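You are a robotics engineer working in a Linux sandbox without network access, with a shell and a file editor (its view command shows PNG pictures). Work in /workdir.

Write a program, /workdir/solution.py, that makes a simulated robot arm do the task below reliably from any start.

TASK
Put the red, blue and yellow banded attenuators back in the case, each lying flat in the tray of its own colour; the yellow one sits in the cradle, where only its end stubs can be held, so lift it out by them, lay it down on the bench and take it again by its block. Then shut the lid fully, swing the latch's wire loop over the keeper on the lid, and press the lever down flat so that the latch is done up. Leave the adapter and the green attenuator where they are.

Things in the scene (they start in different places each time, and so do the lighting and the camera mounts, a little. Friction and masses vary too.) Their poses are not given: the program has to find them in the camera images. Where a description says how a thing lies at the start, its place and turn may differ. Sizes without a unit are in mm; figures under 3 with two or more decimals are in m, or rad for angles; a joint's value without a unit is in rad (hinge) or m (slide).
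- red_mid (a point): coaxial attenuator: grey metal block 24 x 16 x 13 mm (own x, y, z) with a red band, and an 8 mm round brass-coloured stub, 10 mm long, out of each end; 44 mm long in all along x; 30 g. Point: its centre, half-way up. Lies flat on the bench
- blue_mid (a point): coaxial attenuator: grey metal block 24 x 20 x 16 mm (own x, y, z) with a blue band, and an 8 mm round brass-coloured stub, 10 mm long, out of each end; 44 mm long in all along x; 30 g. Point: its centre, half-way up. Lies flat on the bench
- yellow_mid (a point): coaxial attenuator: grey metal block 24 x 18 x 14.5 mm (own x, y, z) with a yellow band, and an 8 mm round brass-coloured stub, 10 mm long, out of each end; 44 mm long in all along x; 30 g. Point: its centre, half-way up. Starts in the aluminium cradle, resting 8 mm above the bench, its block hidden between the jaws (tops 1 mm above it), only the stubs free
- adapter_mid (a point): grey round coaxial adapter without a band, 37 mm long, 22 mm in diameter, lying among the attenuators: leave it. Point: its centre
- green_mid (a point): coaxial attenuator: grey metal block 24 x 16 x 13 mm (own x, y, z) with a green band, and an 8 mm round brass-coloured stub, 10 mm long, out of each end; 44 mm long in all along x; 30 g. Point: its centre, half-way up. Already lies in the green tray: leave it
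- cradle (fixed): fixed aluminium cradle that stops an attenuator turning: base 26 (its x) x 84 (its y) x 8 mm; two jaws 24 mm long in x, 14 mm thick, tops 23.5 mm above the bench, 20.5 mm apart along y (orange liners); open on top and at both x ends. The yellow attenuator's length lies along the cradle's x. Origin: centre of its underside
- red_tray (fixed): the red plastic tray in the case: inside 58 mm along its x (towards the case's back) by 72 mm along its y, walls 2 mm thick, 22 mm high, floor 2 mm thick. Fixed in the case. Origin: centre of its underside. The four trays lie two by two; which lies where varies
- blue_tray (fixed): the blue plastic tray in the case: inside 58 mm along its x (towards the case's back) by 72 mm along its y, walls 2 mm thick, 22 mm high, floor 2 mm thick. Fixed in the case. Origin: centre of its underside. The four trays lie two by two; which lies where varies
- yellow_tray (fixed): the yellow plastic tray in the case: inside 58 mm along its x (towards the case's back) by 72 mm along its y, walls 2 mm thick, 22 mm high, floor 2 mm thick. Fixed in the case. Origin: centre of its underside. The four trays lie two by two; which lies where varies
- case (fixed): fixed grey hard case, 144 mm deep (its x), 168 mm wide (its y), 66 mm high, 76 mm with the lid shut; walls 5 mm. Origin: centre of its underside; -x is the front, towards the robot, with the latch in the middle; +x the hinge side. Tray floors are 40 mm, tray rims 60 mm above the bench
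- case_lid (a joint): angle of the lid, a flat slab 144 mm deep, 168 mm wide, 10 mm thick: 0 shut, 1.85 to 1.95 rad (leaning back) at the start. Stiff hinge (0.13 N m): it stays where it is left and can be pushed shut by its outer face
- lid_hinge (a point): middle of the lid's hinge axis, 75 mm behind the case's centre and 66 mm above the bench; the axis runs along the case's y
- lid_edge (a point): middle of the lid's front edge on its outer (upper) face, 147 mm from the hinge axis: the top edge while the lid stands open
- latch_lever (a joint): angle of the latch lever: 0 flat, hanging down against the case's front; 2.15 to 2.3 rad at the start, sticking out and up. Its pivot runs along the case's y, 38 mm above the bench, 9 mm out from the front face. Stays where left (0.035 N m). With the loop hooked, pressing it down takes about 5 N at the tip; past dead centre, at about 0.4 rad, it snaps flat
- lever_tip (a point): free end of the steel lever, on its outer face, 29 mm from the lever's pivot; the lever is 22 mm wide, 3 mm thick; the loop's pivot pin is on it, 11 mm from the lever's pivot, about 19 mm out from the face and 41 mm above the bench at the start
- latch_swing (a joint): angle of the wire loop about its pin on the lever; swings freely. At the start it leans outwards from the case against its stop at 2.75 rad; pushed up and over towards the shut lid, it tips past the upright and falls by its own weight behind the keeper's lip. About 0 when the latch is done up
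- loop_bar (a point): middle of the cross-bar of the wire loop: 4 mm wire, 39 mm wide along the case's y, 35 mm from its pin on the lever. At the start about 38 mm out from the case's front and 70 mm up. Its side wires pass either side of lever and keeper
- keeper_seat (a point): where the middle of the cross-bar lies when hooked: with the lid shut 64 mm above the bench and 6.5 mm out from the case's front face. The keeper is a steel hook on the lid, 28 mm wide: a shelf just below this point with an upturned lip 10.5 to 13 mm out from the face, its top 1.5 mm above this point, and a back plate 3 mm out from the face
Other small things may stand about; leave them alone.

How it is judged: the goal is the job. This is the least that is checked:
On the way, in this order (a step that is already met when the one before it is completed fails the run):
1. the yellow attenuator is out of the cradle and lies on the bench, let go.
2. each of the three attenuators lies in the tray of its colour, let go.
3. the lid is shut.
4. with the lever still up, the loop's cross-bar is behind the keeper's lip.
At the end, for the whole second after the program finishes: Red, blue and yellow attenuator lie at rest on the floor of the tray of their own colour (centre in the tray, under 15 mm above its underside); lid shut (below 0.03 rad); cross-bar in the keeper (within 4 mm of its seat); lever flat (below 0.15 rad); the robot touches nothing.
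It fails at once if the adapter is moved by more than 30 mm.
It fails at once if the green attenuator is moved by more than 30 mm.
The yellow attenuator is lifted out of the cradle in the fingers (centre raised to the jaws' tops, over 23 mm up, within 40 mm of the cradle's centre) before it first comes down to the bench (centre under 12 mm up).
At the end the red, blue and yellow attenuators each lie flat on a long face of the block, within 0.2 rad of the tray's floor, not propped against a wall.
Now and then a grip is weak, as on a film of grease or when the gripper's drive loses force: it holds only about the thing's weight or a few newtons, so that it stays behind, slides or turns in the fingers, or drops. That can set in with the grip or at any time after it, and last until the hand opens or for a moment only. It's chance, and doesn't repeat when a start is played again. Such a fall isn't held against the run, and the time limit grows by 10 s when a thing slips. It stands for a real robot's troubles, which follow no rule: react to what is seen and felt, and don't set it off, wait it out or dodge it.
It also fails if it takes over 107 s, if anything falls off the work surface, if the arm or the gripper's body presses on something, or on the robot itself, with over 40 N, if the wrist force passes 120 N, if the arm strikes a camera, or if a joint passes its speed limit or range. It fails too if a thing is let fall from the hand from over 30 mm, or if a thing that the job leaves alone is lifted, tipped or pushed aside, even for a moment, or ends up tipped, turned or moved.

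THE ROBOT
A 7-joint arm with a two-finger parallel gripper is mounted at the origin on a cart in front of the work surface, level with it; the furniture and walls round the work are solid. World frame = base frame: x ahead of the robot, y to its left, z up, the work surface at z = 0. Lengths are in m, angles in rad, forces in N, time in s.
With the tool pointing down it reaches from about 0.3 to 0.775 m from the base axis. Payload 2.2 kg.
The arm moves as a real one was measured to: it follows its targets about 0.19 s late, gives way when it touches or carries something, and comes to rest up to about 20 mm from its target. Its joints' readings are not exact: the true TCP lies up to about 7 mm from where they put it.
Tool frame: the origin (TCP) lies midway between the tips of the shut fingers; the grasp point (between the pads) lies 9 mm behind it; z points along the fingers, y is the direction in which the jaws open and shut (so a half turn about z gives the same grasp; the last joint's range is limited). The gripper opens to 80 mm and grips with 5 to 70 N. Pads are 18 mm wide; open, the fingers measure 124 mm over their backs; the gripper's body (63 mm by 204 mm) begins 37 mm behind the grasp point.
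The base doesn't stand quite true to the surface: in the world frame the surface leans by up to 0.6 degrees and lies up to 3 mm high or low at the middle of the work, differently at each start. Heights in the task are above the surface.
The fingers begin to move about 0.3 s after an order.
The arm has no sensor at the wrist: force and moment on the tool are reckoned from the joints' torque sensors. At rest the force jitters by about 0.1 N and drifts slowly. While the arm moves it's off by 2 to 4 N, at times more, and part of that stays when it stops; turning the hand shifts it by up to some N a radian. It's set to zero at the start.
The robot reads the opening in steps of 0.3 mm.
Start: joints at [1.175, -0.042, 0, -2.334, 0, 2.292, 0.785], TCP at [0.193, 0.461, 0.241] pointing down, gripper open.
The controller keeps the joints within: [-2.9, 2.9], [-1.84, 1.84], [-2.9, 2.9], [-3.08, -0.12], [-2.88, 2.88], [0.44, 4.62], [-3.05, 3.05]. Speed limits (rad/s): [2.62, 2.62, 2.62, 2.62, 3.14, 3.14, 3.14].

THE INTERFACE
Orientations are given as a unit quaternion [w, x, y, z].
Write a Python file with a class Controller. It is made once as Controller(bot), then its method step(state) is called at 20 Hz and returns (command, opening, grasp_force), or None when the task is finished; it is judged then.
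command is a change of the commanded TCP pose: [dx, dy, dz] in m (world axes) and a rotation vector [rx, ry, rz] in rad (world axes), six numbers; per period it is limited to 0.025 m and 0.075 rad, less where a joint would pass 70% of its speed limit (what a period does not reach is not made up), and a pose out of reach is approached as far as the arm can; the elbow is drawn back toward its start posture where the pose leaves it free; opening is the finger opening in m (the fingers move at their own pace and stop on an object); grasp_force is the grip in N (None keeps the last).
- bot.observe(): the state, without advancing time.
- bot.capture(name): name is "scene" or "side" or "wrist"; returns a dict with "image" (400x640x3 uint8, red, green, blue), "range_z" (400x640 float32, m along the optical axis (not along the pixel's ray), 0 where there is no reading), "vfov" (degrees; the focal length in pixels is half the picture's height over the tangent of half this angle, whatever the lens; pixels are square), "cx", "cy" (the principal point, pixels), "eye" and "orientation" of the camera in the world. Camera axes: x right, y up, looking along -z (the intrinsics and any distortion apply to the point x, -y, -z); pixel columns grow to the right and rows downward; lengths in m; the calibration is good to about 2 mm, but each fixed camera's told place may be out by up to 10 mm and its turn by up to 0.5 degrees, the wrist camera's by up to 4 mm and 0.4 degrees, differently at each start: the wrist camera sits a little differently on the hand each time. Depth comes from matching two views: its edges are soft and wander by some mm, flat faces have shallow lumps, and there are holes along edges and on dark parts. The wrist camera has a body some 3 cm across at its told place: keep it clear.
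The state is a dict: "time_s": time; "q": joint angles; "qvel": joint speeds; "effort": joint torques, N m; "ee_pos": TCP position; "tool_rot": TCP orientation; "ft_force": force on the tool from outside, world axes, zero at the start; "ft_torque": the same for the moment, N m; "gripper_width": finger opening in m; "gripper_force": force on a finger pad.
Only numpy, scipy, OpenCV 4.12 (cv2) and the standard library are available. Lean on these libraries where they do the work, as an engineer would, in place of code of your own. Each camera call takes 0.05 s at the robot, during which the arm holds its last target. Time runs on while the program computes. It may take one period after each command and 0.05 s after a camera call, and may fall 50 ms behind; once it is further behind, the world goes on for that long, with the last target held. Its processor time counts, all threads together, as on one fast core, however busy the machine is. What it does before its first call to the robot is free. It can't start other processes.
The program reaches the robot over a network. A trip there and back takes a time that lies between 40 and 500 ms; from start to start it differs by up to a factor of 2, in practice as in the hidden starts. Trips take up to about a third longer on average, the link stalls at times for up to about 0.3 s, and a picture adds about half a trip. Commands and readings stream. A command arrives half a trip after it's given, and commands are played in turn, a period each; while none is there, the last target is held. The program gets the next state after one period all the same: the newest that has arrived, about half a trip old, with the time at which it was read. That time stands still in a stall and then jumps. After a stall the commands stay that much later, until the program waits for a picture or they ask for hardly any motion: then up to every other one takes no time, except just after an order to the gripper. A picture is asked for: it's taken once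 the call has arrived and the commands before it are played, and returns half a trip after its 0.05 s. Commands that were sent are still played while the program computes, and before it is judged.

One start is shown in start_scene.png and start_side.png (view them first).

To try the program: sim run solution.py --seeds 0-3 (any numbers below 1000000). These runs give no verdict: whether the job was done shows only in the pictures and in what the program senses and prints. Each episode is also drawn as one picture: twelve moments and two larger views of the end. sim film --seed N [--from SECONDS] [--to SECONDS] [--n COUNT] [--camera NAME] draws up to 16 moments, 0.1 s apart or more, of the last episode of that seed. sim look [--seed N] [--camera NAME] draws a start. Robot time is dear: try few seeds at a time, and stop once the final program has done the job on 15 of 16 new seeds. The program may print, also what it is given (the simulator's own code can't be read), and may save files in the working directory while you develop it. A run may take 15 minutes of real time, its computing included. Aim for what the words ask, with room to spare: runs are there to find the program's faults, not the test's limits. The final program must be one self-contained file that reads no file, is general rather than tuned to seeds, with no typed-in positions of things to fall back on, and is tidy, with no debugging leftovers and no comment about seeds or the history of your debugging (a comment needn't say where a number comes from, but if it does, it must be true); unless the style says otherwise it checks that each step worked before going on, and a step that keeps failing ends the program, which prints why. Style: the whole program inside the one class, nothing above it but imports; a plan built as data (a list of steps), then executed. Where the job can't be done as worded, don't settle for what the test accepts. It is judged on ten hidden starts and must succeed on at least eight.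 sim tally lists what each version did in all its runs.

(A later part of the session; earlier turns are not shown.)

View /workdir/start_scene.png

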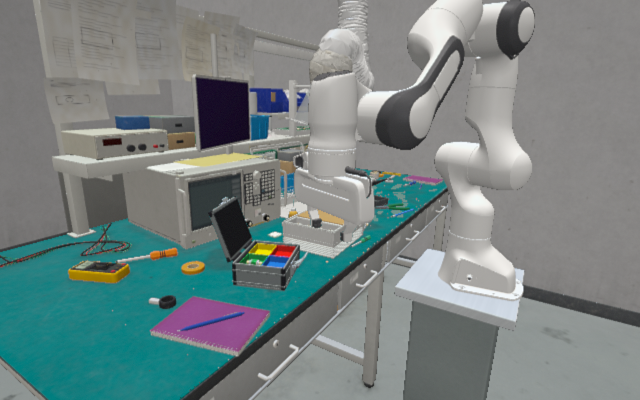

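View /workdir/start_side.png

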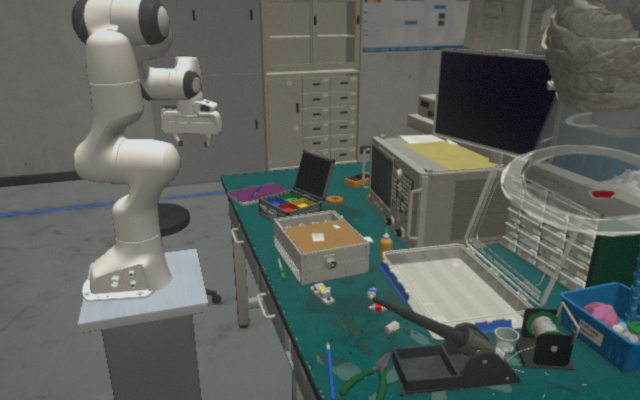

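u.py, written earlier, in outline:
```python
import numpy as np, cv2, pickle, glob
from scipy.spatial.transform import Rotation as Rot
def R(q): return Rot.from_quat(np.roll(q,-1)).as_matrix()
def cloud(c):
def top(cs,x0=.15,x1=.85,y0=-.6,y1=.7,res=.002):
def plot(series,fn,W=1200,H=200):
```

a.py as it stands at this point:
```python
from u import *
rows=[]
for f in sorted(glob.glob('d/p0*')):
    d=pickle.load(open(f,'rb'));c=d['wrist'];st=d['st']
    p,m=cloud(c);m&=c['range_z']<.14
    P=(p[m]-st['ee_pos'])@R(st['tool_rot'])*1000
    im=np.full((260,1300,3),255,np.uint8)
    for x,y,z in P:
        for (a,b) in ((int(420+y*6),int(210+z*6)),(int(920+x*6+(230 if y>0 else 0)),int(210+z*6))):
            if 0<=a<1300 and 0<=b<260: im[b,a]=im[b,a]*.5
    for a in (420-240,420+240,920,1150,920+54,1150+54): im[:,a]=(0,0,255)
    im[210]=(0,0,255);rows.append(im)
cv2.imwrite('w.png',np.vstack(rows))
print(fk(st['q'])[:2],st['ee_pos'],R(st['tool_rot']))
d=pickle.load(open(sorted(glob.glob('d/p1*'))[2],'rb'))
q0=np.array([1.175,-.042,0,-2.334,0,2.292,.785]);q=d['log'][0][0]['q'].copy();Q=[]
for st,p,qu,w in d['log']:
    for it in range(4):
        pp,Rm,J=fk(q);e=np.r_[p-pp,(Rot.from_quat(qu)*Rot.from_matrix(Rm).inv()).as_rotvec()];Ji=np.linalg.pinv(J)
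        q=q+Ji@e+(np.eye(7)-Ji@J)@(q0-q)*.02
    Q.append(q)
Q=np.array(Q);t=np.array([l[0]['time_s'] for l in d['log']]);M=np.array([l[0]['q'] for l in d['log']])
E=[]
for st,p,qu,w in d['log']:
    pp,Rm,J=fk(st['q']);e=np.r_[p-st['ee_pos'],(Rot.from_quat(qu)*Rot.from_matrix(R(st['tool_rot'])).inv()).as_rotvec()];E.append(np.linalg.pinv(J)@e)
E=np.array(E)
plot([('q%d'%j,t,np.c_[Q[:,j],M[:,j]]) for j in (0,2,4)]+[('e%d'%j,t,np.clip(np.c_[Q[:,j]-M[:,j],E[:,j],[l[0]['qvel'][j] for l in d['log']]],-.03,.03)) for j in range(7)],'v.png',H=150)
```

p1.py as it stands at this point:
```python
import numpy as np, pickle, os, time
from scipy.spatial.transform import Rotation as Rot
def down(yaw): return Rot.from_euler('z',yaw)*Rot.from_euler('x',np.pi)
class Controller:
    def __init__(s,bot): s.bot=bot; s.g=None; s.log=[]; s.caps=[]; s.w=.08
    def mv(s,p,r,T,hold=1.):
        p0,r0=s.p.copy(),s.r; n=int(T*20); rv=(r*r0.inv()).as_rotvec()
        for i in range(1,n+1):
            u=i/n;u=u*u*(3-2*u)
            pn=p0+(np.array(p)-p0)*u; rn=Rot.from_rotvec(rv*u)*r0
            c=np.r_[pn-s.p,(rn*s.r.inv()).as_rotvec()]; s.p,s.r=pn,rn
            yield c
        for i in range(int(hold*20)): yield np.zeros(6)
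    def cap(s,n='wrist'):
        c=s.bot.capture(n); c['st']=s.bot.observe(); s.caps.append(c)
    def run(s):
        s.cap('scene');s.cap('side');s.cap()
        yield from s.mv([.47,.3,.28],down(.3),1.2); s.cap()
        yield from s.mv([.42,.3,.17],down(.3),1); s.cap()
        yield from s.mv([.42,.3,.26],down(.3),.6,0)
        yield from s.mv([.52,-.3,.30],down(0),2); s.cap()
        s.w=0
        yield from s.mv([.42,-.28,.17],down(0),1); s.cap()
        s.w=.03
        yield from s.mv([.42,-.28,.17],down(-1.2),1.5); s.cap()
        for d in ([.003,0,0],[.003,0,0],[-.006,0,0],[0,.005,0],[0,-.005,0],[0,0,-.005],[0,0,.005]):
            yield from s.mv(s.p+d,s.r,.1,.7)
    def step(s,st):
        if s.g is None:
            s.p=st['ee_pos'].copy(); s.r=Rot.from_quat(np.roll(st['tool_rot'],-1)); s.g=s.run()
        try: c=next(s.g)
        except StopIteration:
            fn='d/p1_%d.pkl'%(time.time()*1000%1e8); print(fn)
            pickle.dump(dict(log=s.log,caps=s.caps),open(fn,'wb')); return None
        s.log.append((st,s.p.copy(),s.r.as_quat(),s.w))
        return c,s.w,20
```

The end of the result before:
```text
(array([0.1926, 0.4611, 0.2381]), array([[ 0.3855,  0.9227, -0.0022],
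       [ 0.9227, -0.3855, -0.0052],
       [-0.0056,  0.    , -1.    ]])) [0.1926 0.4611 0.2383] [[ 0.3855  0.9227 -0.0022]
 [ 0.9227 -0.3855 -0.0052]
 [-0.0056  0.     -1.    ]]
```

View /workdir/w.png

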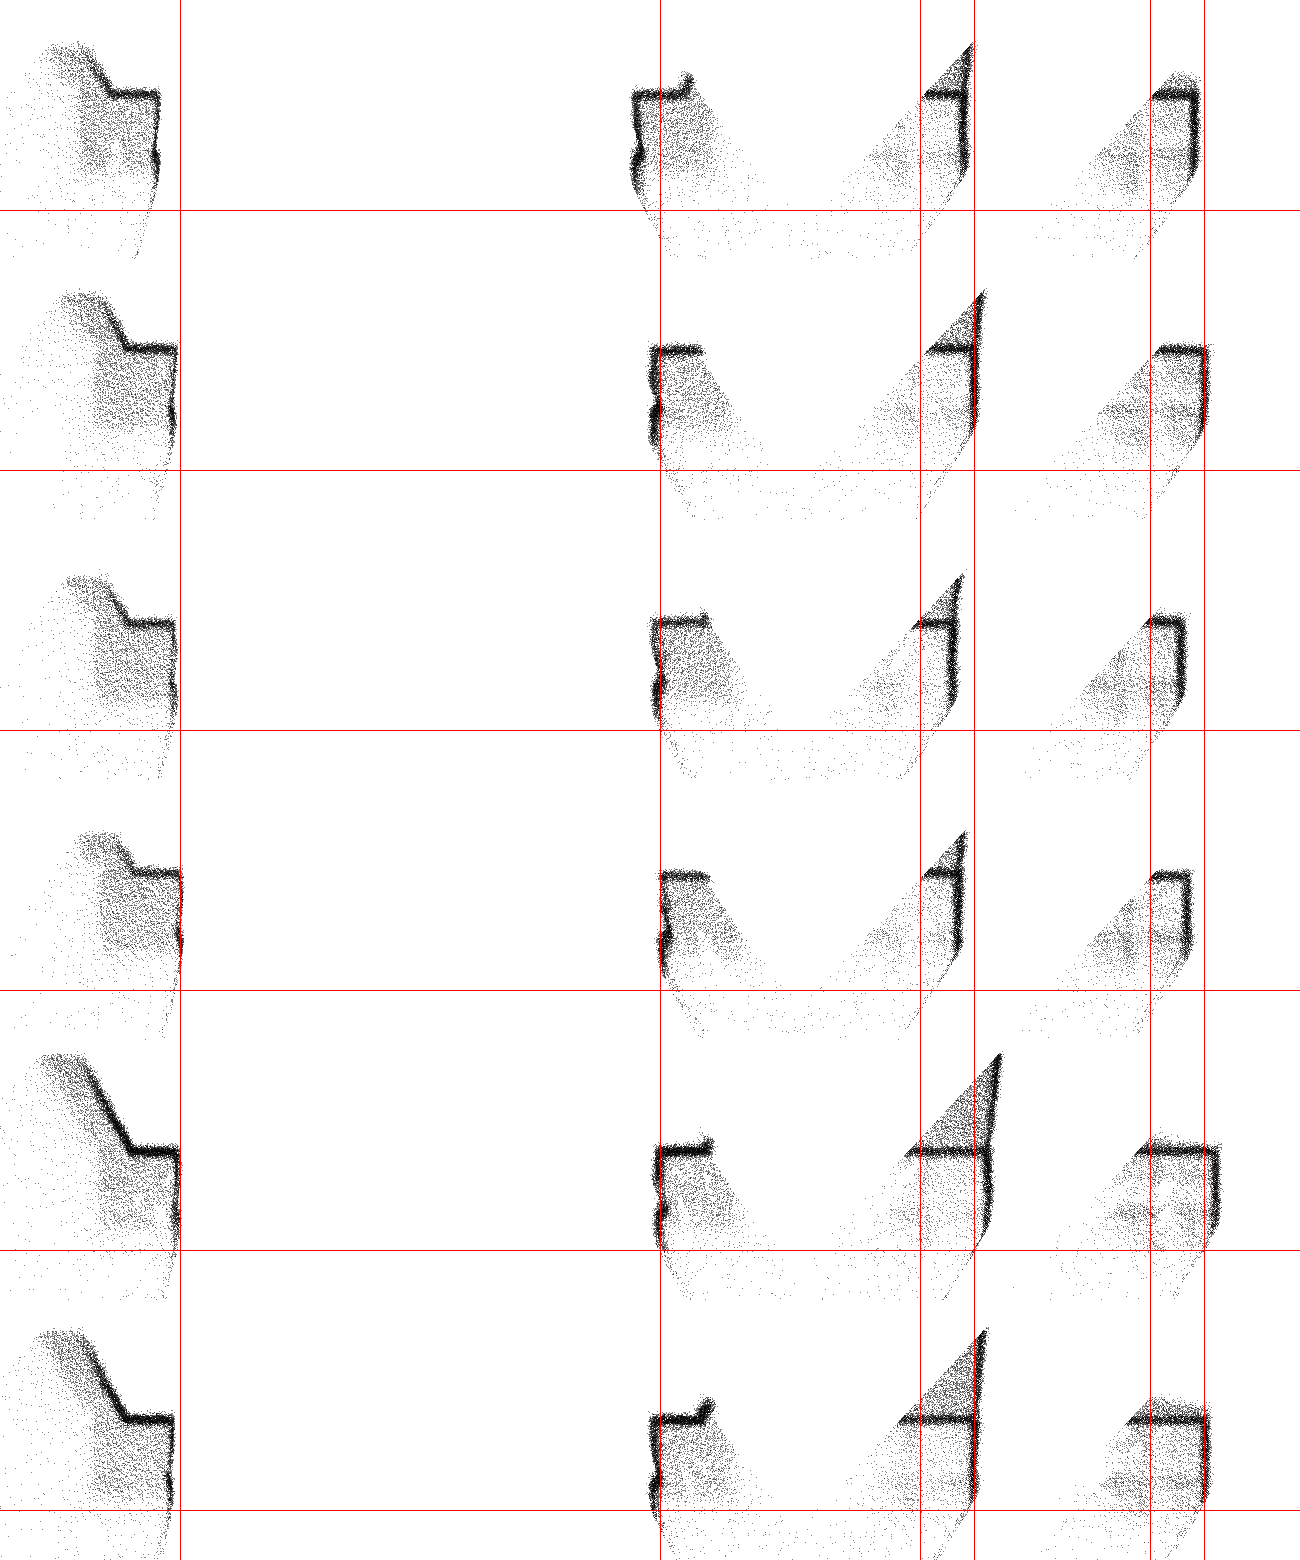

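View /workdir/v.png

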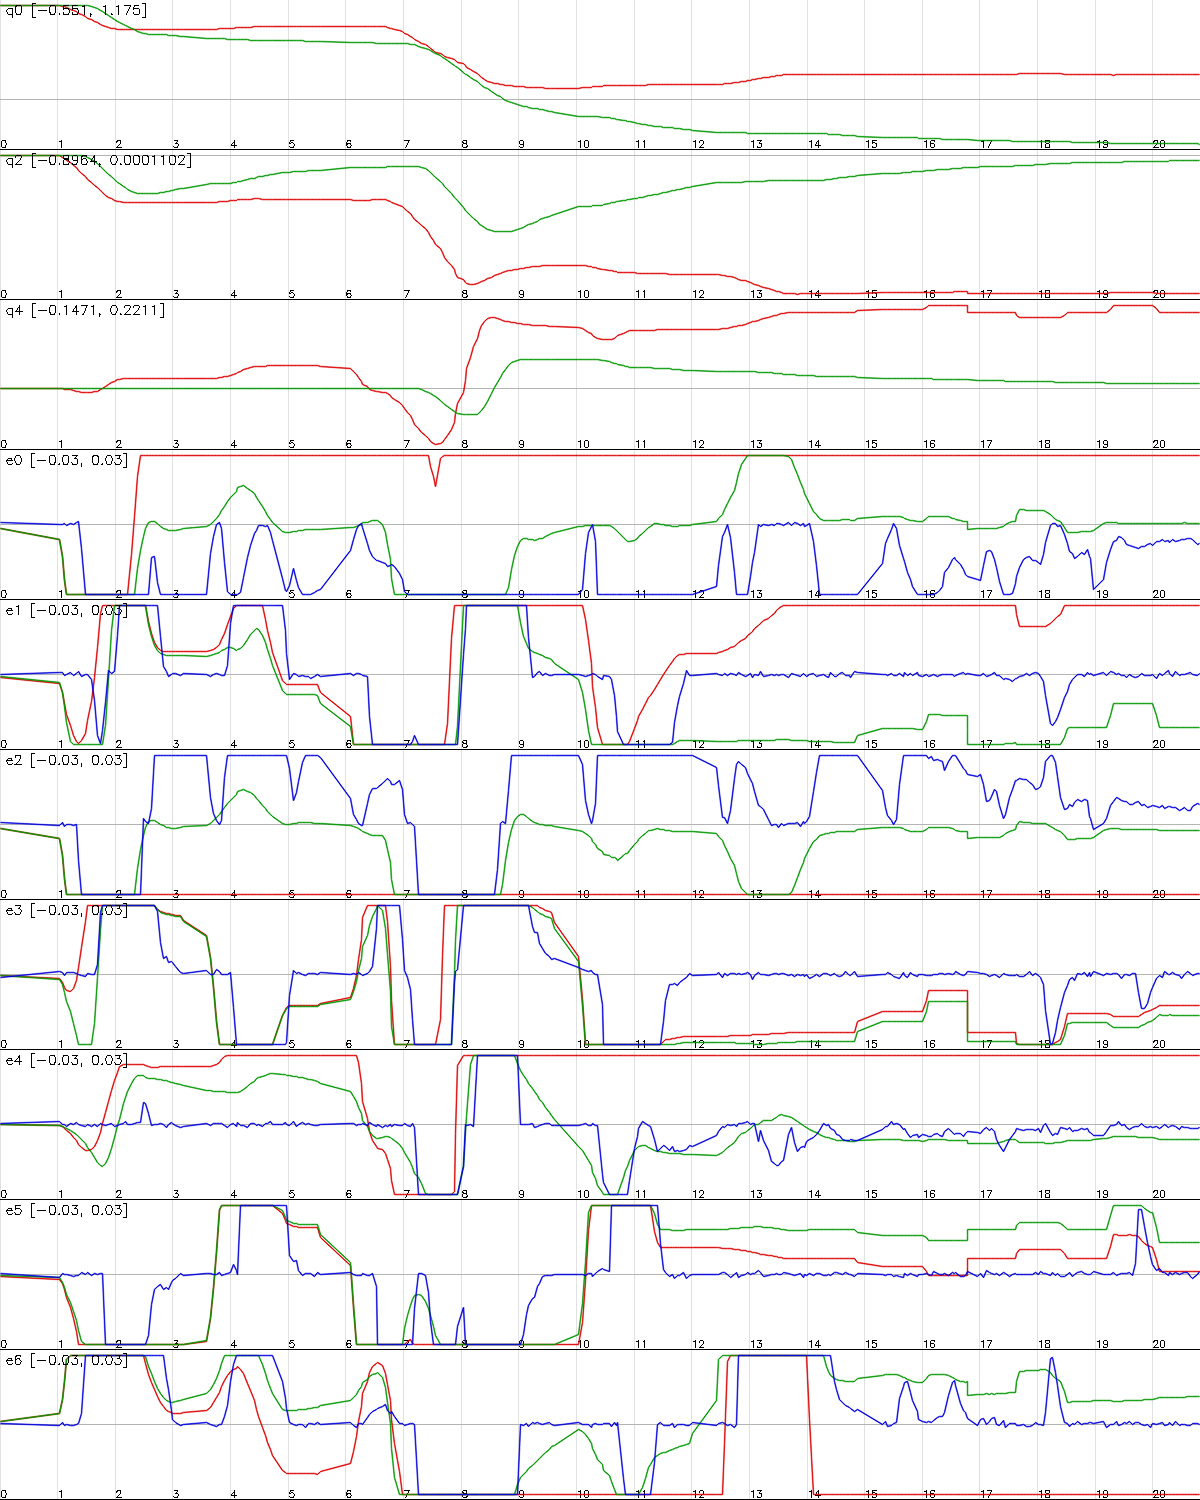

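```bash
cd /workdir; python3 - <<'E'
s=open('p1.py').read()
a=s.index("        s.cap('scene')");b=s.index("    def step")
s=s[:a]+'''        yield from s.mv([.42,.3,.30],down(.3),1.2,0)
        yield from s.mv([.48,-.3,.28],down(0),2,0)
        s.w=0
        yield from s.mv([.46,-.3,.17],down(0),1,1.5)
        for T in (2,.8):
          for d in ([.05,0,0],[-.05,0,0],[0,-.05,0],[0,.05,0],[0,0,-.06],[0,0,.06]):
            yield from s.mv(s.p+d,s.r,T,.7)
        for d in np.eye(3)*.2:
          for g in (1,-1): yield from s.mv(s.p,Rot.from_rotvec(d*g)*s.r,1.2,.6)
        s.cap()
        yield from s.mv([.46,-.3,.06],down(0),1,.8);s.cap()
        yield from s.mv([.46,-.3,.015],down(0),1,.5)
        yield from s.mv([.46,-.3,-.025],down(0),3,1.)
        yield from s.mv([.46,-.3,.03],down(0),2,.5)
'''+s[b:].replace('p1_','p2_')
open('p2.py','w').write(s)
E
sim run p2.py --seeds 0
cat > a.py <<'E'
from u import *
d=pickle.load(open(sorted(glob.glob('d/p2*'))[-1],'rb'));L=d['log']
t=np.array([l[0]['time_s'] for l in L]);P=np.array([l[1] for l in L]);M=np.array([l[0]['ee_pos'] for l in L])
er=np.array([(Rot.from_quat(l[2])*Rot.from_matrix(R(l[0]['tool_rot'])).inv()).as_rotvec() for l in L])
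plot([('p',t,np.c_[P-P[-1],M-P[-1]].clip(-.07,.16)),('e',t,(P-M).clip(-.03,.03)),('er',t,er.clip(-.06,.06)),('F',t,[l[0]['ft_force'] for l in L]),('qv',t,np.clip([l[0]['qvel'] for l in L],-.2,.2)),('dt',t,t-np.arange(len(t))*.05)],'v.png',W=1500)
for c in d['caps']:
    p,m=cloud(c);m&=(np.hypot(p[...,0]-.46,p[...,1]+.3)<.03)&(p[...,2]<.02);print('bench',np.median(p[m][:,2]))
for l in L[-140::4]: print(l[1],l[0]['ee_pos'],l[0]['ft_force'])
E
python3 a.py
```

View /workdir/v.png

```text
seed 0: ran (53.66 s)
  peaks (forces smoothed over 0.04 s; joint_speed as a share of its limit): {'wrist_N': 21.27, 'joint_speed': 0.24}
  printed:
    d/p2_14732452.pkl
seed 0 drawn, picture: /workdir/pics/film_10_0.png
1 run
bench 0.004257970824496138
bench 0.004394689575478436
[ 0.46  -0.3    0.015] [ 0.4543 -0.2958  0.035 ] [ 4.5291 -6.589  -0.6905]
[ 0.46  -0.3    0.015] [ 0.4542 -0.2957  0.0229] [ 5.0127 -4.949  -0.2034]
[ 0.46  -0.3    0.015] [ 0.4548 -0.2961  0.0155] [ 6.2558 -5.4114 -1.0028]
[ 0.46   -0.3     0.0147] [ 0.4557 -0.2967  0.0154] [ 5.5639 -5.3568  0.6049]
[ 0.46   -0.3     0.0135] [ 0.456  -0.2969  0.0156] [ 5.2569 -4.8575  0.1906]
[ 0.46   -0.3     0.0115] [ 0.456  -0.2969  0.0156] [ 5.3341 -4.866   0.1897]
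[ 0.46   -0.3     0.0087] [ 0.4559 -0.2969  0.0155] [ 5.5192 -4.9217 -0.1127]
[ 0.46   -0.3     0.0055] [ 0.4556 -0.2966  0.0142] [ 4.9287 -5.7482 -0.6694]
[ 0.46   -0.3     0.0019] [ 0.4553 -0.2965  0.0118] [ 5.9796 -5.9615  0.0985]
[ 0.46  -0.3   -0.002] [ 0.4552 -0.2964  0.0083] [ 5.9736 -5.1679  0.25  ]
[ 0.46  -0.3   -0.006] [ 0.4552 -0.2964  0.005 ] [ 5.8328 -4.3825  0.2133]
[ 0.46 -0.3  -0.01] [ 0.4554 -0.2965  0.0031] [ 3.0678 -3.8168  4.5943]
[ 0.46   -0.3    -0.0137] [ 0.4554 -0.2965  0.003 ] [ 2.9679 -3.67    6.5724]
[ 0.46   -0.3    -0.0172] [ 0.4554 -0.2965  0.003 ] [ 1.6342 -3.1604  9.6789]
[ 0.46   -0.3    -0.0202] [ 0.4554 -0.2965  0.0029] [ 1.0484 -2.2902 12.4755]
[ 0.46   -0.3    -0.0226] [ 0.4554 -0.2965  0.0029] [-0.0199 -1.8691 14.7706]
[ 0.46   -0.3    -0.0242] [ 0.4553 -0.2965  0.0028] [-0.6703 -1.4325 16.6112]
[ 0.46  -0.3   -0.025] [ 0.4553 -0.2964  0.0028] [-1.3436 -1.1161 18.4541]
[ 0.46  -0.3   -0.025] [ 0.4553 -0.2964  0.0028] [-1.5608 -0.5685 19.6668]
[ 0.46  -0.3   -0.025] [ 0.4553 -0.2965  0.0028] [-1.6868 -0.409  20.0727]
[ 0.46  -0.3   -0.025] [ 0.4553 -0.2965  0.0028] [-1.7613 -0.4359 20.12  ]
[ 0.46  -0.3   -0.025] [ 0.4553 -0.2965  0.0028] [-1.8876 -0.4153 20.1034]
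[ 0.46  -0.3   -0.025] [ 0.4553 -0.2965  0.0028] [-1.7689 -0.3894 20.1031]
[ 0.46   -0.3    -0.0241] [ 0.4553 -0.2965  0.0028] [-1.7555 -0.3586 20.0089]
[ 0.46   -0.3    -0.0205] [ 0.4553 -0.2964  0.0028] [-1.706  -0.4872 19.9629]
[ 0.46   -0.3    -0.0148] [ 0.4553 -0.2965  0.0028] [-1.6747 -0.5457 20.0158]
[ 0.46   -0.3    -0.0076] [ 0.4553 -0.2965  0.0028] [-1.5357 -0.3811 20.0359]
[ 0.46   -0.3     0.0004] [ 0.4554 -0.2965  0.0028] [-1.0185 -0.7297 17.625 ]
[ 0.46   -0.3     0.0086] [ 0.4554 -0.2965  0.0029] [ 0.148  -1.4207 13.894 ]
[ 0.46   -0.3     0.0163] [ 0.4555 -0.2965  0.0031] [ 1.54   -2.5019  7.6803]
[ 0.46   -0.3     0.0229] [ 0.4556 -0.2966  0.0032] [ 4.2128 -5.3183  1.2871]
[ 0.46   -0.3     0.0276] [ 0.4581 -0.2983  0.005 ] [ 5.765  -4.8349 -0.9583]
[ 0.46   -0.3     0.0299] [ 0.4609 -0.3001  0.0098] [ 6.9347 -4.6365 -0.491 ]
[ 0.46 -0.3   0.03] [ 0.4641 -0.3021  0.0162] [ 6.5173 -6.5552 -0.9881]
[ 0.46 -0.3   0.03] [ 0.4655 -0.303   0.0199] [ 4.8137 -5.7835 -1.1237]
```

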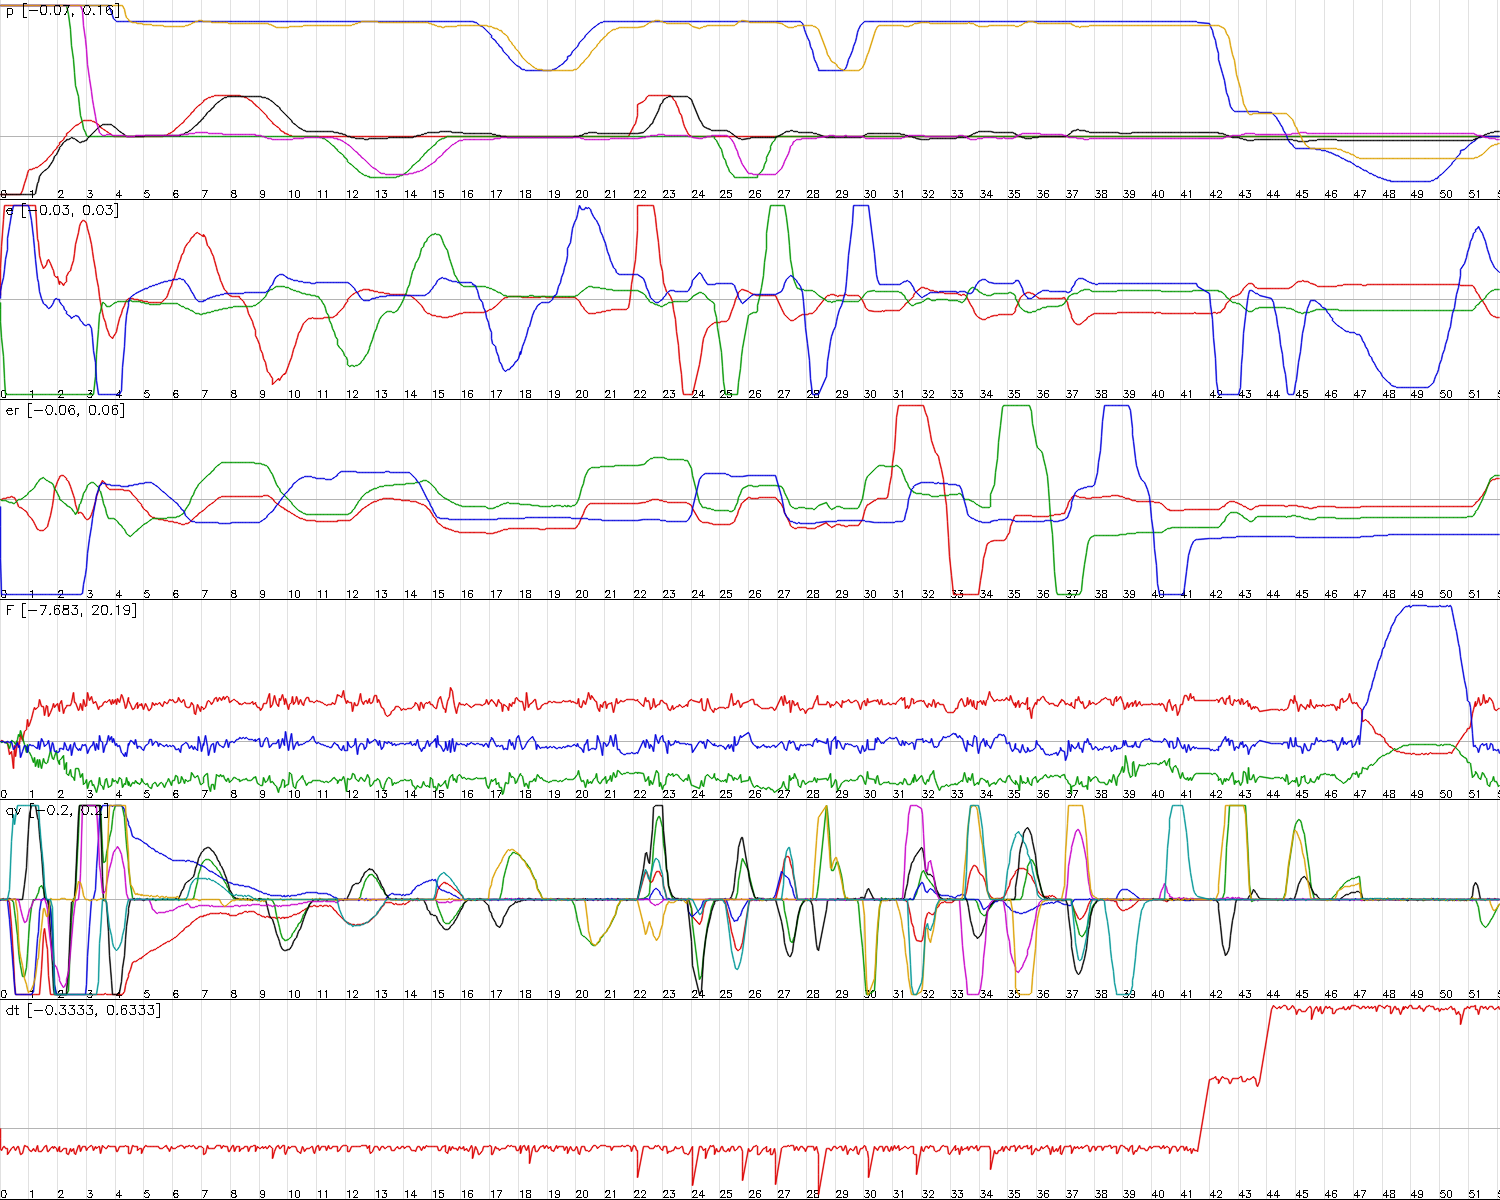

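```bash
cd /workdir; which gcc; cat > fit.py <<'E'
from u import *
from scipy.optimize import least_squares
d=pickle.load(open(sorted(glob.glob('d/p2*'))[-1],'rb'));L=d['log'][:820]
t=np.array([l[0]['time_s'] for l in L]);tc=np.arange(len(t))*.05
Qm=np.array([l[0]['q'] for l in L]);_,ix=np.unique(t,return_index=True)
Qm=np.array([np.interp(tc,t[ix],Qm[ix,j]) for j in range(7)]).T
QD=[];q=Qm[0].copy()
for i,(st,p,qu,w) in enumerate(L):
    q=Qm[min(i+6,len(L)-1)].copy()
    for it in range(4):
        pp,Rm,J=fk(q,.2192);q=q+np.linalg.pinv(J)@np.r_[p-pp,(Rot.from_quat(qu)*Rot.from_matrix(Rm).inv()).as_rotvec()]
    QD.append(q)
QD=np.array(QD);Js=np.array([fk(q,.2192)[2] for q in Qm])
NS=np.array([np.eye(7)-np.linalg.pinv(J)@J for J in Js])
def sim(X):
    B=len(X);kx=np.c_[np.full((B,3),750),np.repeat(X[:,:1],3,1)];kq=X[:,1:2]*np.array([40,30,50,25,35,25,10]);f=X[:,2:9];b=np.zeros((B,7));b[:,[1,3,5]]=X[:,9:12];dl=X[:,12];tau=X[:,13]
    q=np.tile(Qm[80],(B,1));res=[]
    for i in range(80,len(L)):
        J=Js[i];K=np.einsum('ai,ba,aj->bij',J,kx,J)+kq[:,:,None]*np.eye(7)
        u=i-dl/.05;i0=np.floor(u).astype(int);qd=QD[i0]+(QD[np.minimum(i0+1,len(L)-1)]-QD[i0])*(u-i0)[:,None]
        K=K+300*NS[i]
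        g=np.einsum('bij,bj->bi',K,qd-q)+b;A=K*(1+tau/.05)[:,None,None]+np.diag([4,6,5,5,3,2,1])/.05*X[:,14,None,None];dq=np.zeros((B,7))
        for it in range(14):
            for j in range(7):
                r=g[:,j]-(A[:,j]*dq).sum(1)+A[:,j,j]*dq[:,j];dq[:,j]=np.sign(r)*np.maximum(abs(r)-f[:,j],0)/A[:,j,j]
        q=q+dq;res.append((q-Qm[i])@J.T*[1,1,1,.2,.2,.2])
    return np.array(res).transpose(1,0,2).reshape(B,-1)*1000
x0=np.array([15,1,.8,.8,.8,.8,.5,.5,.5,.1,.1,.1,.22,.03,1.])
h=np.array([.3,.02]+[.02]*10+[.003,.003,.03])
def jac(x):
    r=sim(np.vstack([x,x+np.diag(h)]));return ((r[1:]-r[0])/h[:,None]).T
s=least_squares(lambda x:sim(x[None])[0],x0,jac,loss='cauchy',f_scale=.7,x_scale=h,max_nfev=30)
print(s.x);r=s.fun.reshape(-1,6);print(np.median(abs(r),0),r.std(0))
plot([('res',tc[80:],r[:,:3].clip(-5,5)),('r',tc[80:],r[:,3:].clip(-5,5))],'v.png')
E
time python3 fit.py
```

View /workdir/v.png

```text
[24.4871  2.1685  0.756   1.9377  0.3384  1.8702  1.6541  1.8228  1.0612  1.9125 -0.7279  0.4836  0.3681  0.0012  1.2511]
[0.8596 0.5692 0.3154 0.2206 0.2746 0.5859] [1.3096 1.4969 1.2523 0.5354 0.4124 0.8019]
which: no gcc in (/usr/local/sbin:/usr/local/bin:/usr/sbin:/usr/bin:/sbin:/bin)
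/workdir/fit.py:25: RuntimeWarning: overflow encountered in add
  r=g[:,j]-(A[:,j]*dq).sum(1)+A[:,j,j]*dq[:,j];dq[:,j]=np.sign(r)*np.maximum(abs(r)-f[:,j],0)/A[:,j,j]
numpy/_core/_methods.py:51: RuntimeWarning: invalid value encountered in reduce
  return umr_sum(a, axis, dtype, out, keepdims, initial, where)

real	0m24.238s
user	0m28.142s
sys	0m0.122s
```

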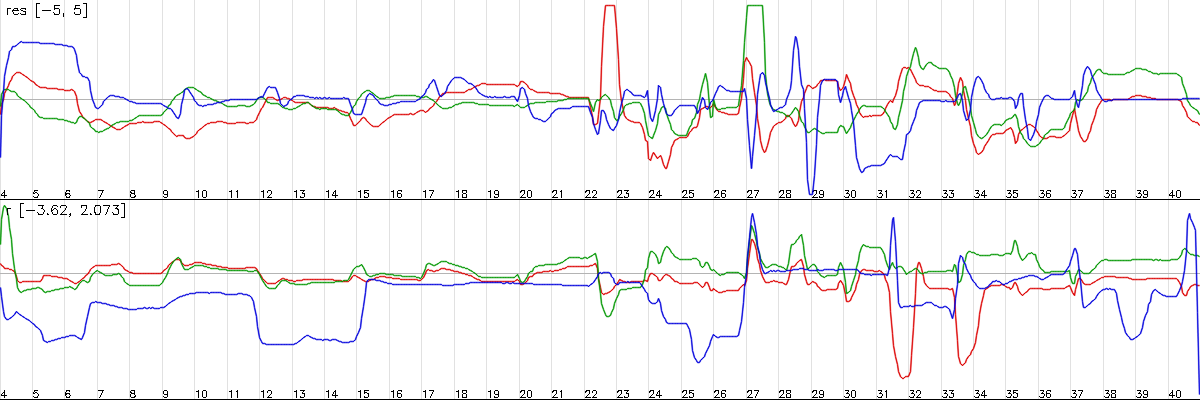

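```bash
cd /workdir; python3 - <<'E'
s=open('fit.py').read()
a=s.index("QD=[]");b=s.index("QD=np.array(QD)")
s=s[:a]+'''def ik(k):
  QD=[];q=Qm[0].copy()
  for i,(st,p,qu,w) in enumerate(L):
    for it in range(3):
        pp,Rm,J=fk(q,.2192);Ji=np.linalg.pinv(J);q=q+Ji@np.r_[p-pp,(Rot.from_quat(qu)*Rot.from_matrix(Rm).inv()).as_rotvec()]
        if it==0:q=q-(np.eye(7)-Ji@J)[:,2]*q[2]*k
    QD.append(q)
  return np.array(QD)
best=[]
for k in (.02,.03,.035,.04,.05):
    Q=ik(k);e=(Q[:-7,2]-Qm[7:,2]);print(k,e[::40].round(3));best.append((e.std(),k))
QD=ik(min(best)[1])
'''+s[b:]
s=s.replace("        K=K+300*NS[i]\n","").replace("max_nfev=30","max_nfev=30,bounds=([1,.2]+[0]*7+[-3]*3+[.1,0,0],[60,4]+[4]*7+[3]*3+[.5,.3,3])").replace(".1,.1,.1,.22,.03,1.]",".5,-.3,.1,.33,.03,1.]")
open('fit.py','w').write(s)
E
python3 fit.py
```

View /workdir/v.png

```text
0.02 [ 0.001 -0.046 -0.159 -0.197 -0.17  -0.139 -0.104 -0.075 -0.063 -0.042 -0.032 -0.023 -0.013 -0.01  -0.01  -0.009  0.007 -0.037 -0.018  0.013  0.017]
0.03 [ 0.001 -0.016 -0.047 -0.062 -0.05  -0.034 -0.02  -0.008 -0.013 -0.009 -0.007 -0.004 -0.001  0.    -0.002 -0.003  0.008 -0.038 -0.015  0.016  0.016]
0.035 [ 0.001 -0.002  0.    -0.013 -0.012 -0.005 -0.     0.006 -0.004 -0.004 -0.004 -0.002 -0.001  0.002 -0.001 -0.003  0.008 -0.039 -0.015  0.016  0.015]
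0.04 [ 0.001  0.011  0.043  0.027  0.016  0.014  0.012  0.014  0.001 -0.002 -0.003 -0.002 -0.001  0.002 -0.001 -0.003  0.007 -0.04  -0.014  0.017  0.015]
0.05 [ 0.001  0.035  0.115  0.087  0.053  0.036  0.025  0.023  0.005 -0.001 -0.002 -0.002 -0.002  0.004 -0.    -0.003  0.005 -0.041 -0.012  0.018  0.013]
[20.3646  2.2664  0.8768  1.9149  0.      1.9632  1.594   1.8102  0.9257  1.9321 -0.6405  0.515   0.3658  0.      1.5946]
[0.8329 0.6229 0.3003 0.2337 0.2686 0.4464] [1.2937 1.5187 1.2071 0.5754 0.4405 0.6727]
```

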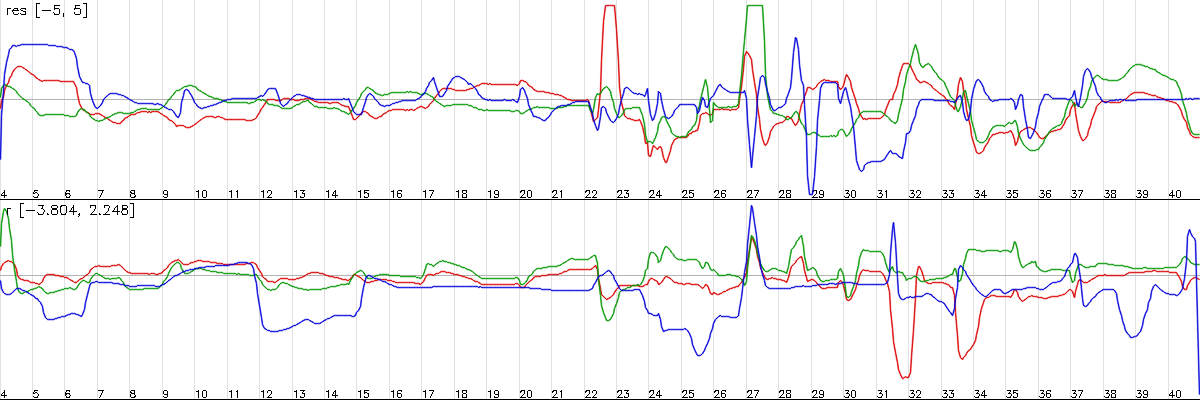

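```bash
cd /workdir; cat > a.py <<'E'
from u import *
fs=sorted(glob.glob('d/p1*'))
d=pickle.load(open(fs[2],'rb'))
im,hz=top(d['caps'][3:],.28,.72,-.56,.5,.001)
im2,hz2=top(d['caps'],.28,.88,-.64,.5,.03)
np.set_printoptions(linewidth=250,threshold=10000);print((hz2.clip(0)*100).round().astype(int))
crops=[]
for f in fs:
    c=pickle.load(open(f,'rb'))['caps'][6];hsv=cv2.cvtColor(c['image'],cv2.COLOR_RGB2HSV)
    m=(abs(hsv[...,0].astype(int)-28)<5)&(hsv[...,1]>200);v,u=np.nonzero(m);v=int(np.median(v));u=int(np.median(u))
    crops.append(cv2.resize(c['image'][v-50:v+50,u-53:u+53,::-1],(353,333)))
    print(hsv[v-40:v+36:4,u].T)
    c=pickle.load(open(f,'rb'))['caps'][3];hsv=cv2.cvtColor(c['image'],cv2.COLOR_RGB2HSV)
    print(np.histogram(hsv[hsv[...,1]>140][:,0],np.arange(0,181,5))[0])
    L=pickle.load(open(f,'rb'))['log'];print([((L[i][0]['ee_pos']-L[i][1])*1000).round(1) for i in (42,81,153,195,243)])
cv2.imwrite('v.png',np.vstack([cv2.dilate(im,np.ones((2,2)))[:,:1059],np.hstack(crops)]))
E
python3 a.py; for s in $(seq 10 21); do sim look --seed $s --camera side; done >/dev/null; python3 - <<'E'
import cv2,glob,numpy as np,os
fs=sorted(glob.glob('/workdir/pics/look_*'),key=os.path.getmtime)[-12:]
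ims=[cv2.resize(cv2.imread(f)[140:370,235:465],None,fx=1.6,fy=1.6) for f in fs]
cv2.imwrite('/workdir/w.png',np.vstack([np.hstack(ims[i:i+4]) for i in (0,4,8)]))
E
```

View /workdir/v.png

View /workdir/w.png

```text
[[ 8  0  1  0  0 23 23  0  0  0  0  0  0  0  0  0  0  0  0 23 23  7  7  4 18  4  5 13 14 23  7 11 23 23  8  7  7  7]
 [ 8 11 10 11  1 23  0  0  0  0  0  0  0  0  0  0  0  0  0 23 23  5  4  3  4  4  4  5  4  4  4  5  6  7  7  6  7  7]
 [ 2  4  6 13 19 23 23 23  5  3  1  0  0  0  0  0  0  0  0 23  5  5  5  4  4  3  3  3  4  4  3  4  5  7  7  7  7  7]
 [ 2  1  1  1 22 23 23 23 23 23 23 23 23 23 23 23 23 23 18 23 23 20  3  3  3  3  3  3  3  4  3  3  4  3  2  7  7  5]
 [ 1  1  1  1  1  1  1  1 10 12 18 23 23 22 23 23 23 23 23 23  8  4  4 19  4  3  3  3  3  3  3  4  4  3  2  1  0  0]
 [ 1  1  2  2  1  1  1  1  1  1  1  1  1  1  2  2  3  3  3  0  4  5  5  3  3  3  2  3  3  3  3  4  4  3  3  2  1  0]
 [ 1  2  2  2  2  1  4  3  1  1  2  2  2  1  1  1  2  5  7  7  5  4  4  4  4  4  3  3  3  4  3  4  5  5  5  5  5  3]
 [ 2  2  2  2  1  1  2  2  3  3  3  2  2  2  2  3  2  4 23  6  4  3  3  3  3  3  3  3  3  4  3  4  5  7  7  7  7  7]
 [ 2  1  1  1  1  4  3  0  0  1  4  5  6  1  0  0  0  5  5  3  4  5  5  5  5  5  5  5  4  4  4  5  6  7  8  8  8  8]
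 [ 2  2  2  1  6  2  3  0 14  6  1  1  1  8  9  9  9 10 10  9  9  9  1  2  3  4  5  5  5  5  5  6  7  6  9  9  8  7]
 [ 0  1 18 23 22 21 21 21 14  2  1  8  9  9  9 10 10 10 10 10  9  9  0  0  0  1  2  3  4  5  7  5  6 10 10 13  3  0]
 [ 1 22 22 23 23 22 21 19  6  1  1  8  8  8  9 10 10 10 10  9  9  9  1  0  0  1  2  2  3  4  8  9 10 12 11  4  3  3]
 [14 20 19 18 16 14 12  9  5  1  2  1  9  9  9  9 10  9  9  9  9  9  1  2  2  0  0  0  2  2  0 10 12 13 12  2  2  0]
 [ 3 11 11  8  7  7  7  7  6 23 22  1  9 10  8  9  9  9  9  9  9  9  8 23 22  1  1  1  2 23 23  9 13 13  3  3  2  0]
 [ 2  6  7  6  7  7  7 19 19 21 20  9  9 10  9  9  9  9  9  9  9  9 18 19 21 19 19  1  2 20 22 19  0  2  2  2  0  0]
 [ 2  6  7  7 21 19  7 18 18 15 11  1 12 11 11  9 10 10  9  9  9  9 15 21 17 19 19 16  0  0 17 16 17  1  2  2  1  0]
 [ 2  6  7  7 23 18  7  7 14 14 10  4 10  9  9  9 10  9  9  9  9 16 17 11 13 16 19 15  2  0  0  0 11 12 10  1  0  0]
 [ 3  2  7 14 19 17 16  7  6  4  9  4  9  9  9  1  4  6  6  6 17 18 15  1 10 15  8 12  3  1  1  1  8  7  6  6  0  0]
 [ 3  2  6 15  7  9 17  7  5  1  0  4 11  7  4  1  2  2 19  2  6  2  2  3  8 10  3  6  7  1  0  0  1  3  2  4  2  0]
 [ 0  0  0 12 20 13  6  6  3 14 14  0  0  0  0  0 20  0  0  3  0  0  1  2  7  2  0  0  3  0  0  0  0  0  0  0  1  0]]
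[[ 22  20  20  19  19  33  38  28  28  28  28  28  28  28  23  22  51  77  80]
 [ 98 111 112  59  43  10  13 255 255 255 255 255 255 255  29  36  43 112 137]
 [159 184 202 220 221 227 231 250 252 252 252 252 252 251 230 222 161 125 121]]
[ 6987  1209    35    45  1140  8300    34    36   186   212   336   858  2287  5819   338   121 15603 65471    51    62   108  8936  2263   135    19     8     9     0     0     1     0    42 12501    31    30   598]
[array([-0.4, -0.7, -3.6]), array([ 0.6, -0.4, -1.3]), array([ 0.7,  1. , -4.2]), array([ 5.2, -1. , -4.6]), array([ 4.1, -1.9, -5.3])]
[[ 34  22  22  21  21  25  30  24  27  27  27  27  27  25  19  22  21  22  87]
 [ 53  96  98  75  19   9   8 122 255 255 255 255 255 135  13  46 101  95 201]
 [102 157 172 188 189 166 218 213 239 240 240 240 240 227 213 215 213 203 108]]
[11107    97    39    24   102  9094    53    37    34    24    34    31    91  3319  5134    19    45 85433    40    22    18 10668  1148    97    45    23    22    19    23    11    18 10989  2387    33    45   258]
[array([-0.6, -0.4, -3.6]), array([ 0.6, -0.5, -1.3]), array([ 0.6,  1.1, -4.2]), array([ 5.3, -0.9, -4.5]), array([ 4.1, -1.9, -5.3])]
[[ 87  87  42  26  15  60  75  26  27  27  27  27  27  25  23  84  88  88  88]
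 [255 203  10  16  23   2   2 255 255 255 255 255 255 135  15  84 255 255 255]
 [113 108 123 130 109 218 228 239 248 248 248 248 247 235 222 134 110 109 108]]
[ 7697   176   132   202   946  8813   151   108   125   130   118    65   243  4793  2563   216   218 67822   257   180   211  9507  1530   142   234   138   147   195   157    93   175  8366   433   114    98   167]
[array([-0.7, -0.4, -3.6]), array([ 0.6, -0.5, -1. ]), array([ 0.6,  1.1, -4.1]), array([ 5.2, -1. , -4.5]), array([ 4.1, -1.9, -5.3])]
```

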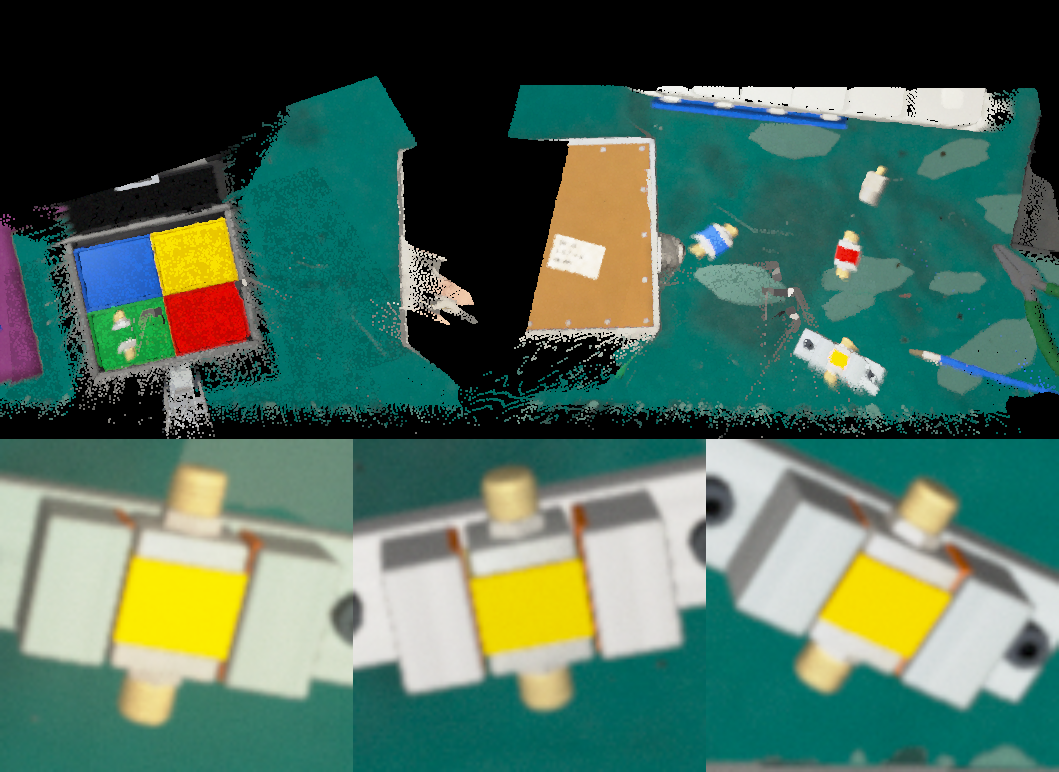

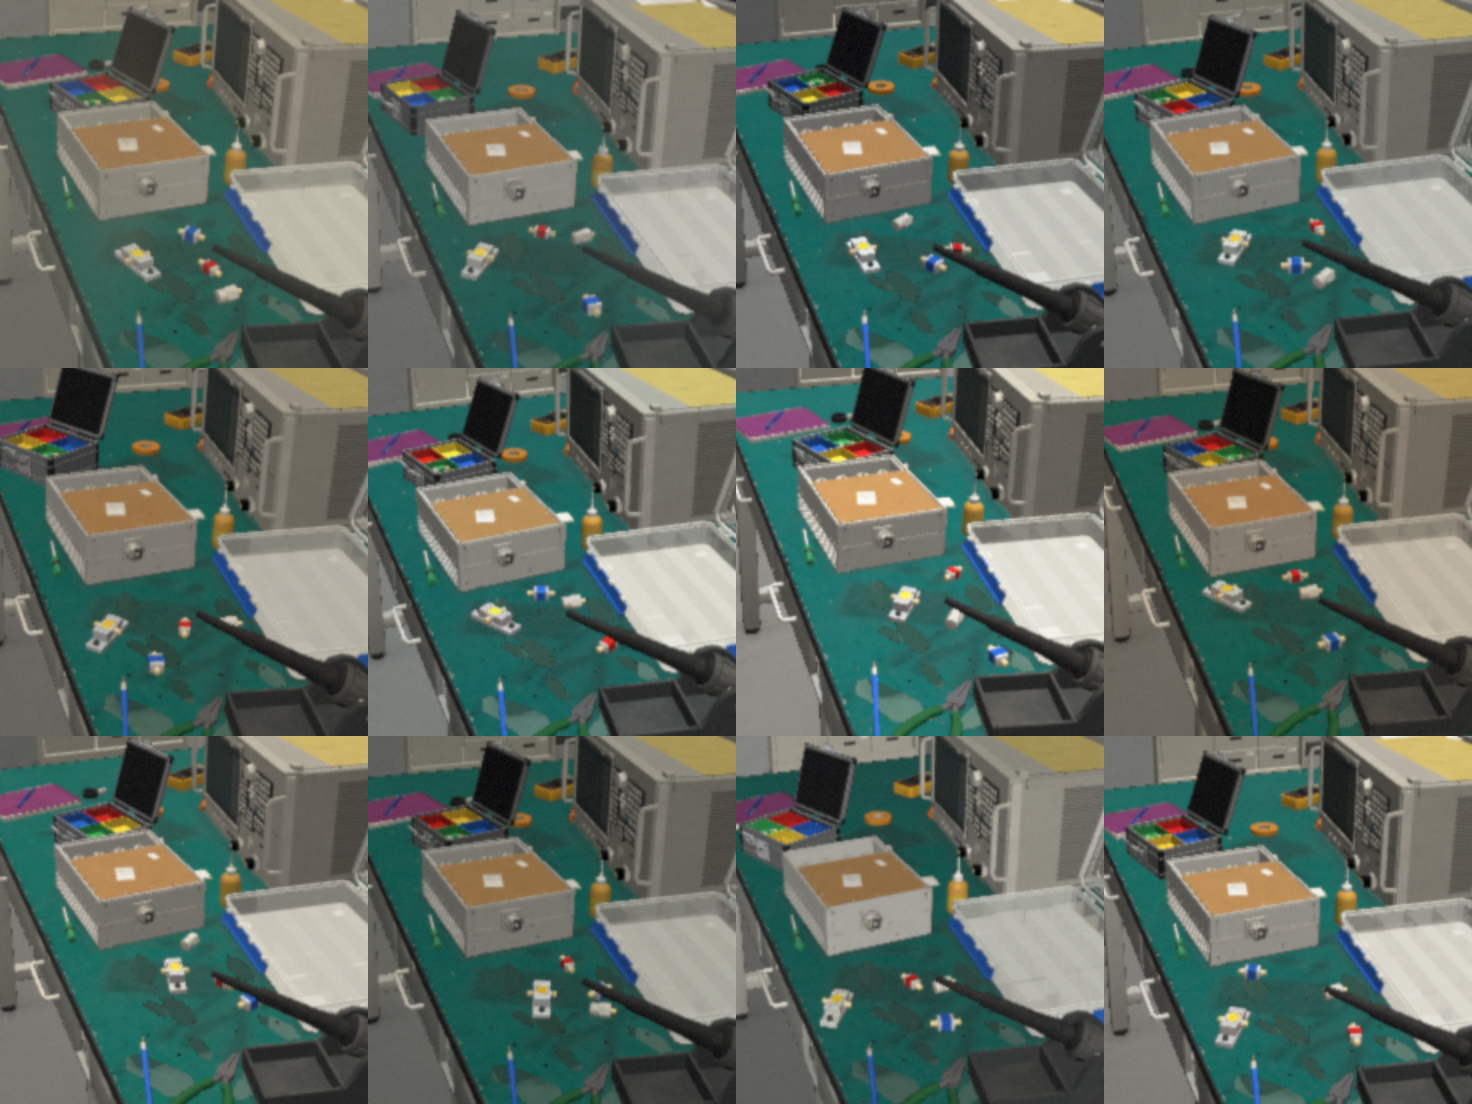

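```bash
cd /workdir; python3 - <<'E'
s=open('fit.py').read()
s=s.replace("for k in (.02,.03,.035,.04,.05)","for k in (.035,)").replace("np.full((B,3),750)","np.full((B,3),400)").replace("f=X[:,2:9];","f=X[:,2:9].copy();f[:,2]=f[:,0];")
s+='''
J=Js[-1];K=J.T@np.diag([400]*3+[s.x[0]]*3)@J+np.diag(s.x[1]*np.array([40,30,50,25,35,25,10]));print(np.linalg.inv((J@np.linalg.inv(K)@J.T)[:3,:3]))
'''
open('fit.py','w').write(s)
E
python3 fit.py
cat > a.py <<'E'
from u import *
d=pickle.load(open(sorted(glob.glob('d/p1*'))[2],'rb'));c=d['caps'][1];p,m=cloud(c)
dark=cv2.erode((c['image'].max(2)<75).astype(np.uint8)&(np.ptp(c['image'],axis=2)<15),np.ones((5,5)))>0
P=p[m&dark];P=P[(P[:,1]<-.4)&(P[:,2]>.04)&(P[:,0]<.7)&(P[:,0]>.25)]
for x in np.arange(.3,.7,.03):
    k=abs(P[:,0]-x)<.015
    if k.any():print(round(x,2),np.percentile(P[k,1],[10,50,90]),P[k,2].max())
E
python3 a.py
```

```text
0.035 [ 0.001 -0.002  0.    -0.013 -0.012 -0.005 -0.     0.006 -0.004 -0.004 -0.004 -0.002 -0.001  0.002 -0.001 -0.003  0.008 -0.039 -0.015  0.016  0.015]
[13.6567  1.084   0.2162  1.0005  1.2244  0.9029  0.8202  0.9161  0.4873  1.0001 -0.3268  0.2515  0.3602  0.0139  0.6807]
[0.777  0.7996 0.3255 0.2584 0.3124 0.4876] [1.2568 1.4492 1.3133 0.5759 0.4319 0.5871]
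[[ 656.5214 -108.405  -136.1566]
 [-108.405   560.8856   88.851 ]
 [-136.1566   88.851   595.162 ]]
0.48 [-0.4952 -0.4937 -0.49  ] 0.12709135256780724
0.51 [-0.5231 -0.5172 -0.4939] 0.12371181446128732
0.54 [-0.5385 -0.533  -0.5237] 0.1111722375310088
0.57 [-0.5528 -0.5473 -0.5413] 0.10006979220423728
0.6 [-0.6105 -0.5753 -0.5518] 0.09181470648907308
0.63 [-0.6173 -0.6139 -0.5553] 0.08103687969120665
0.66 [-0.6206 -0.6181 -0.6157] 0.059028818443544906
```

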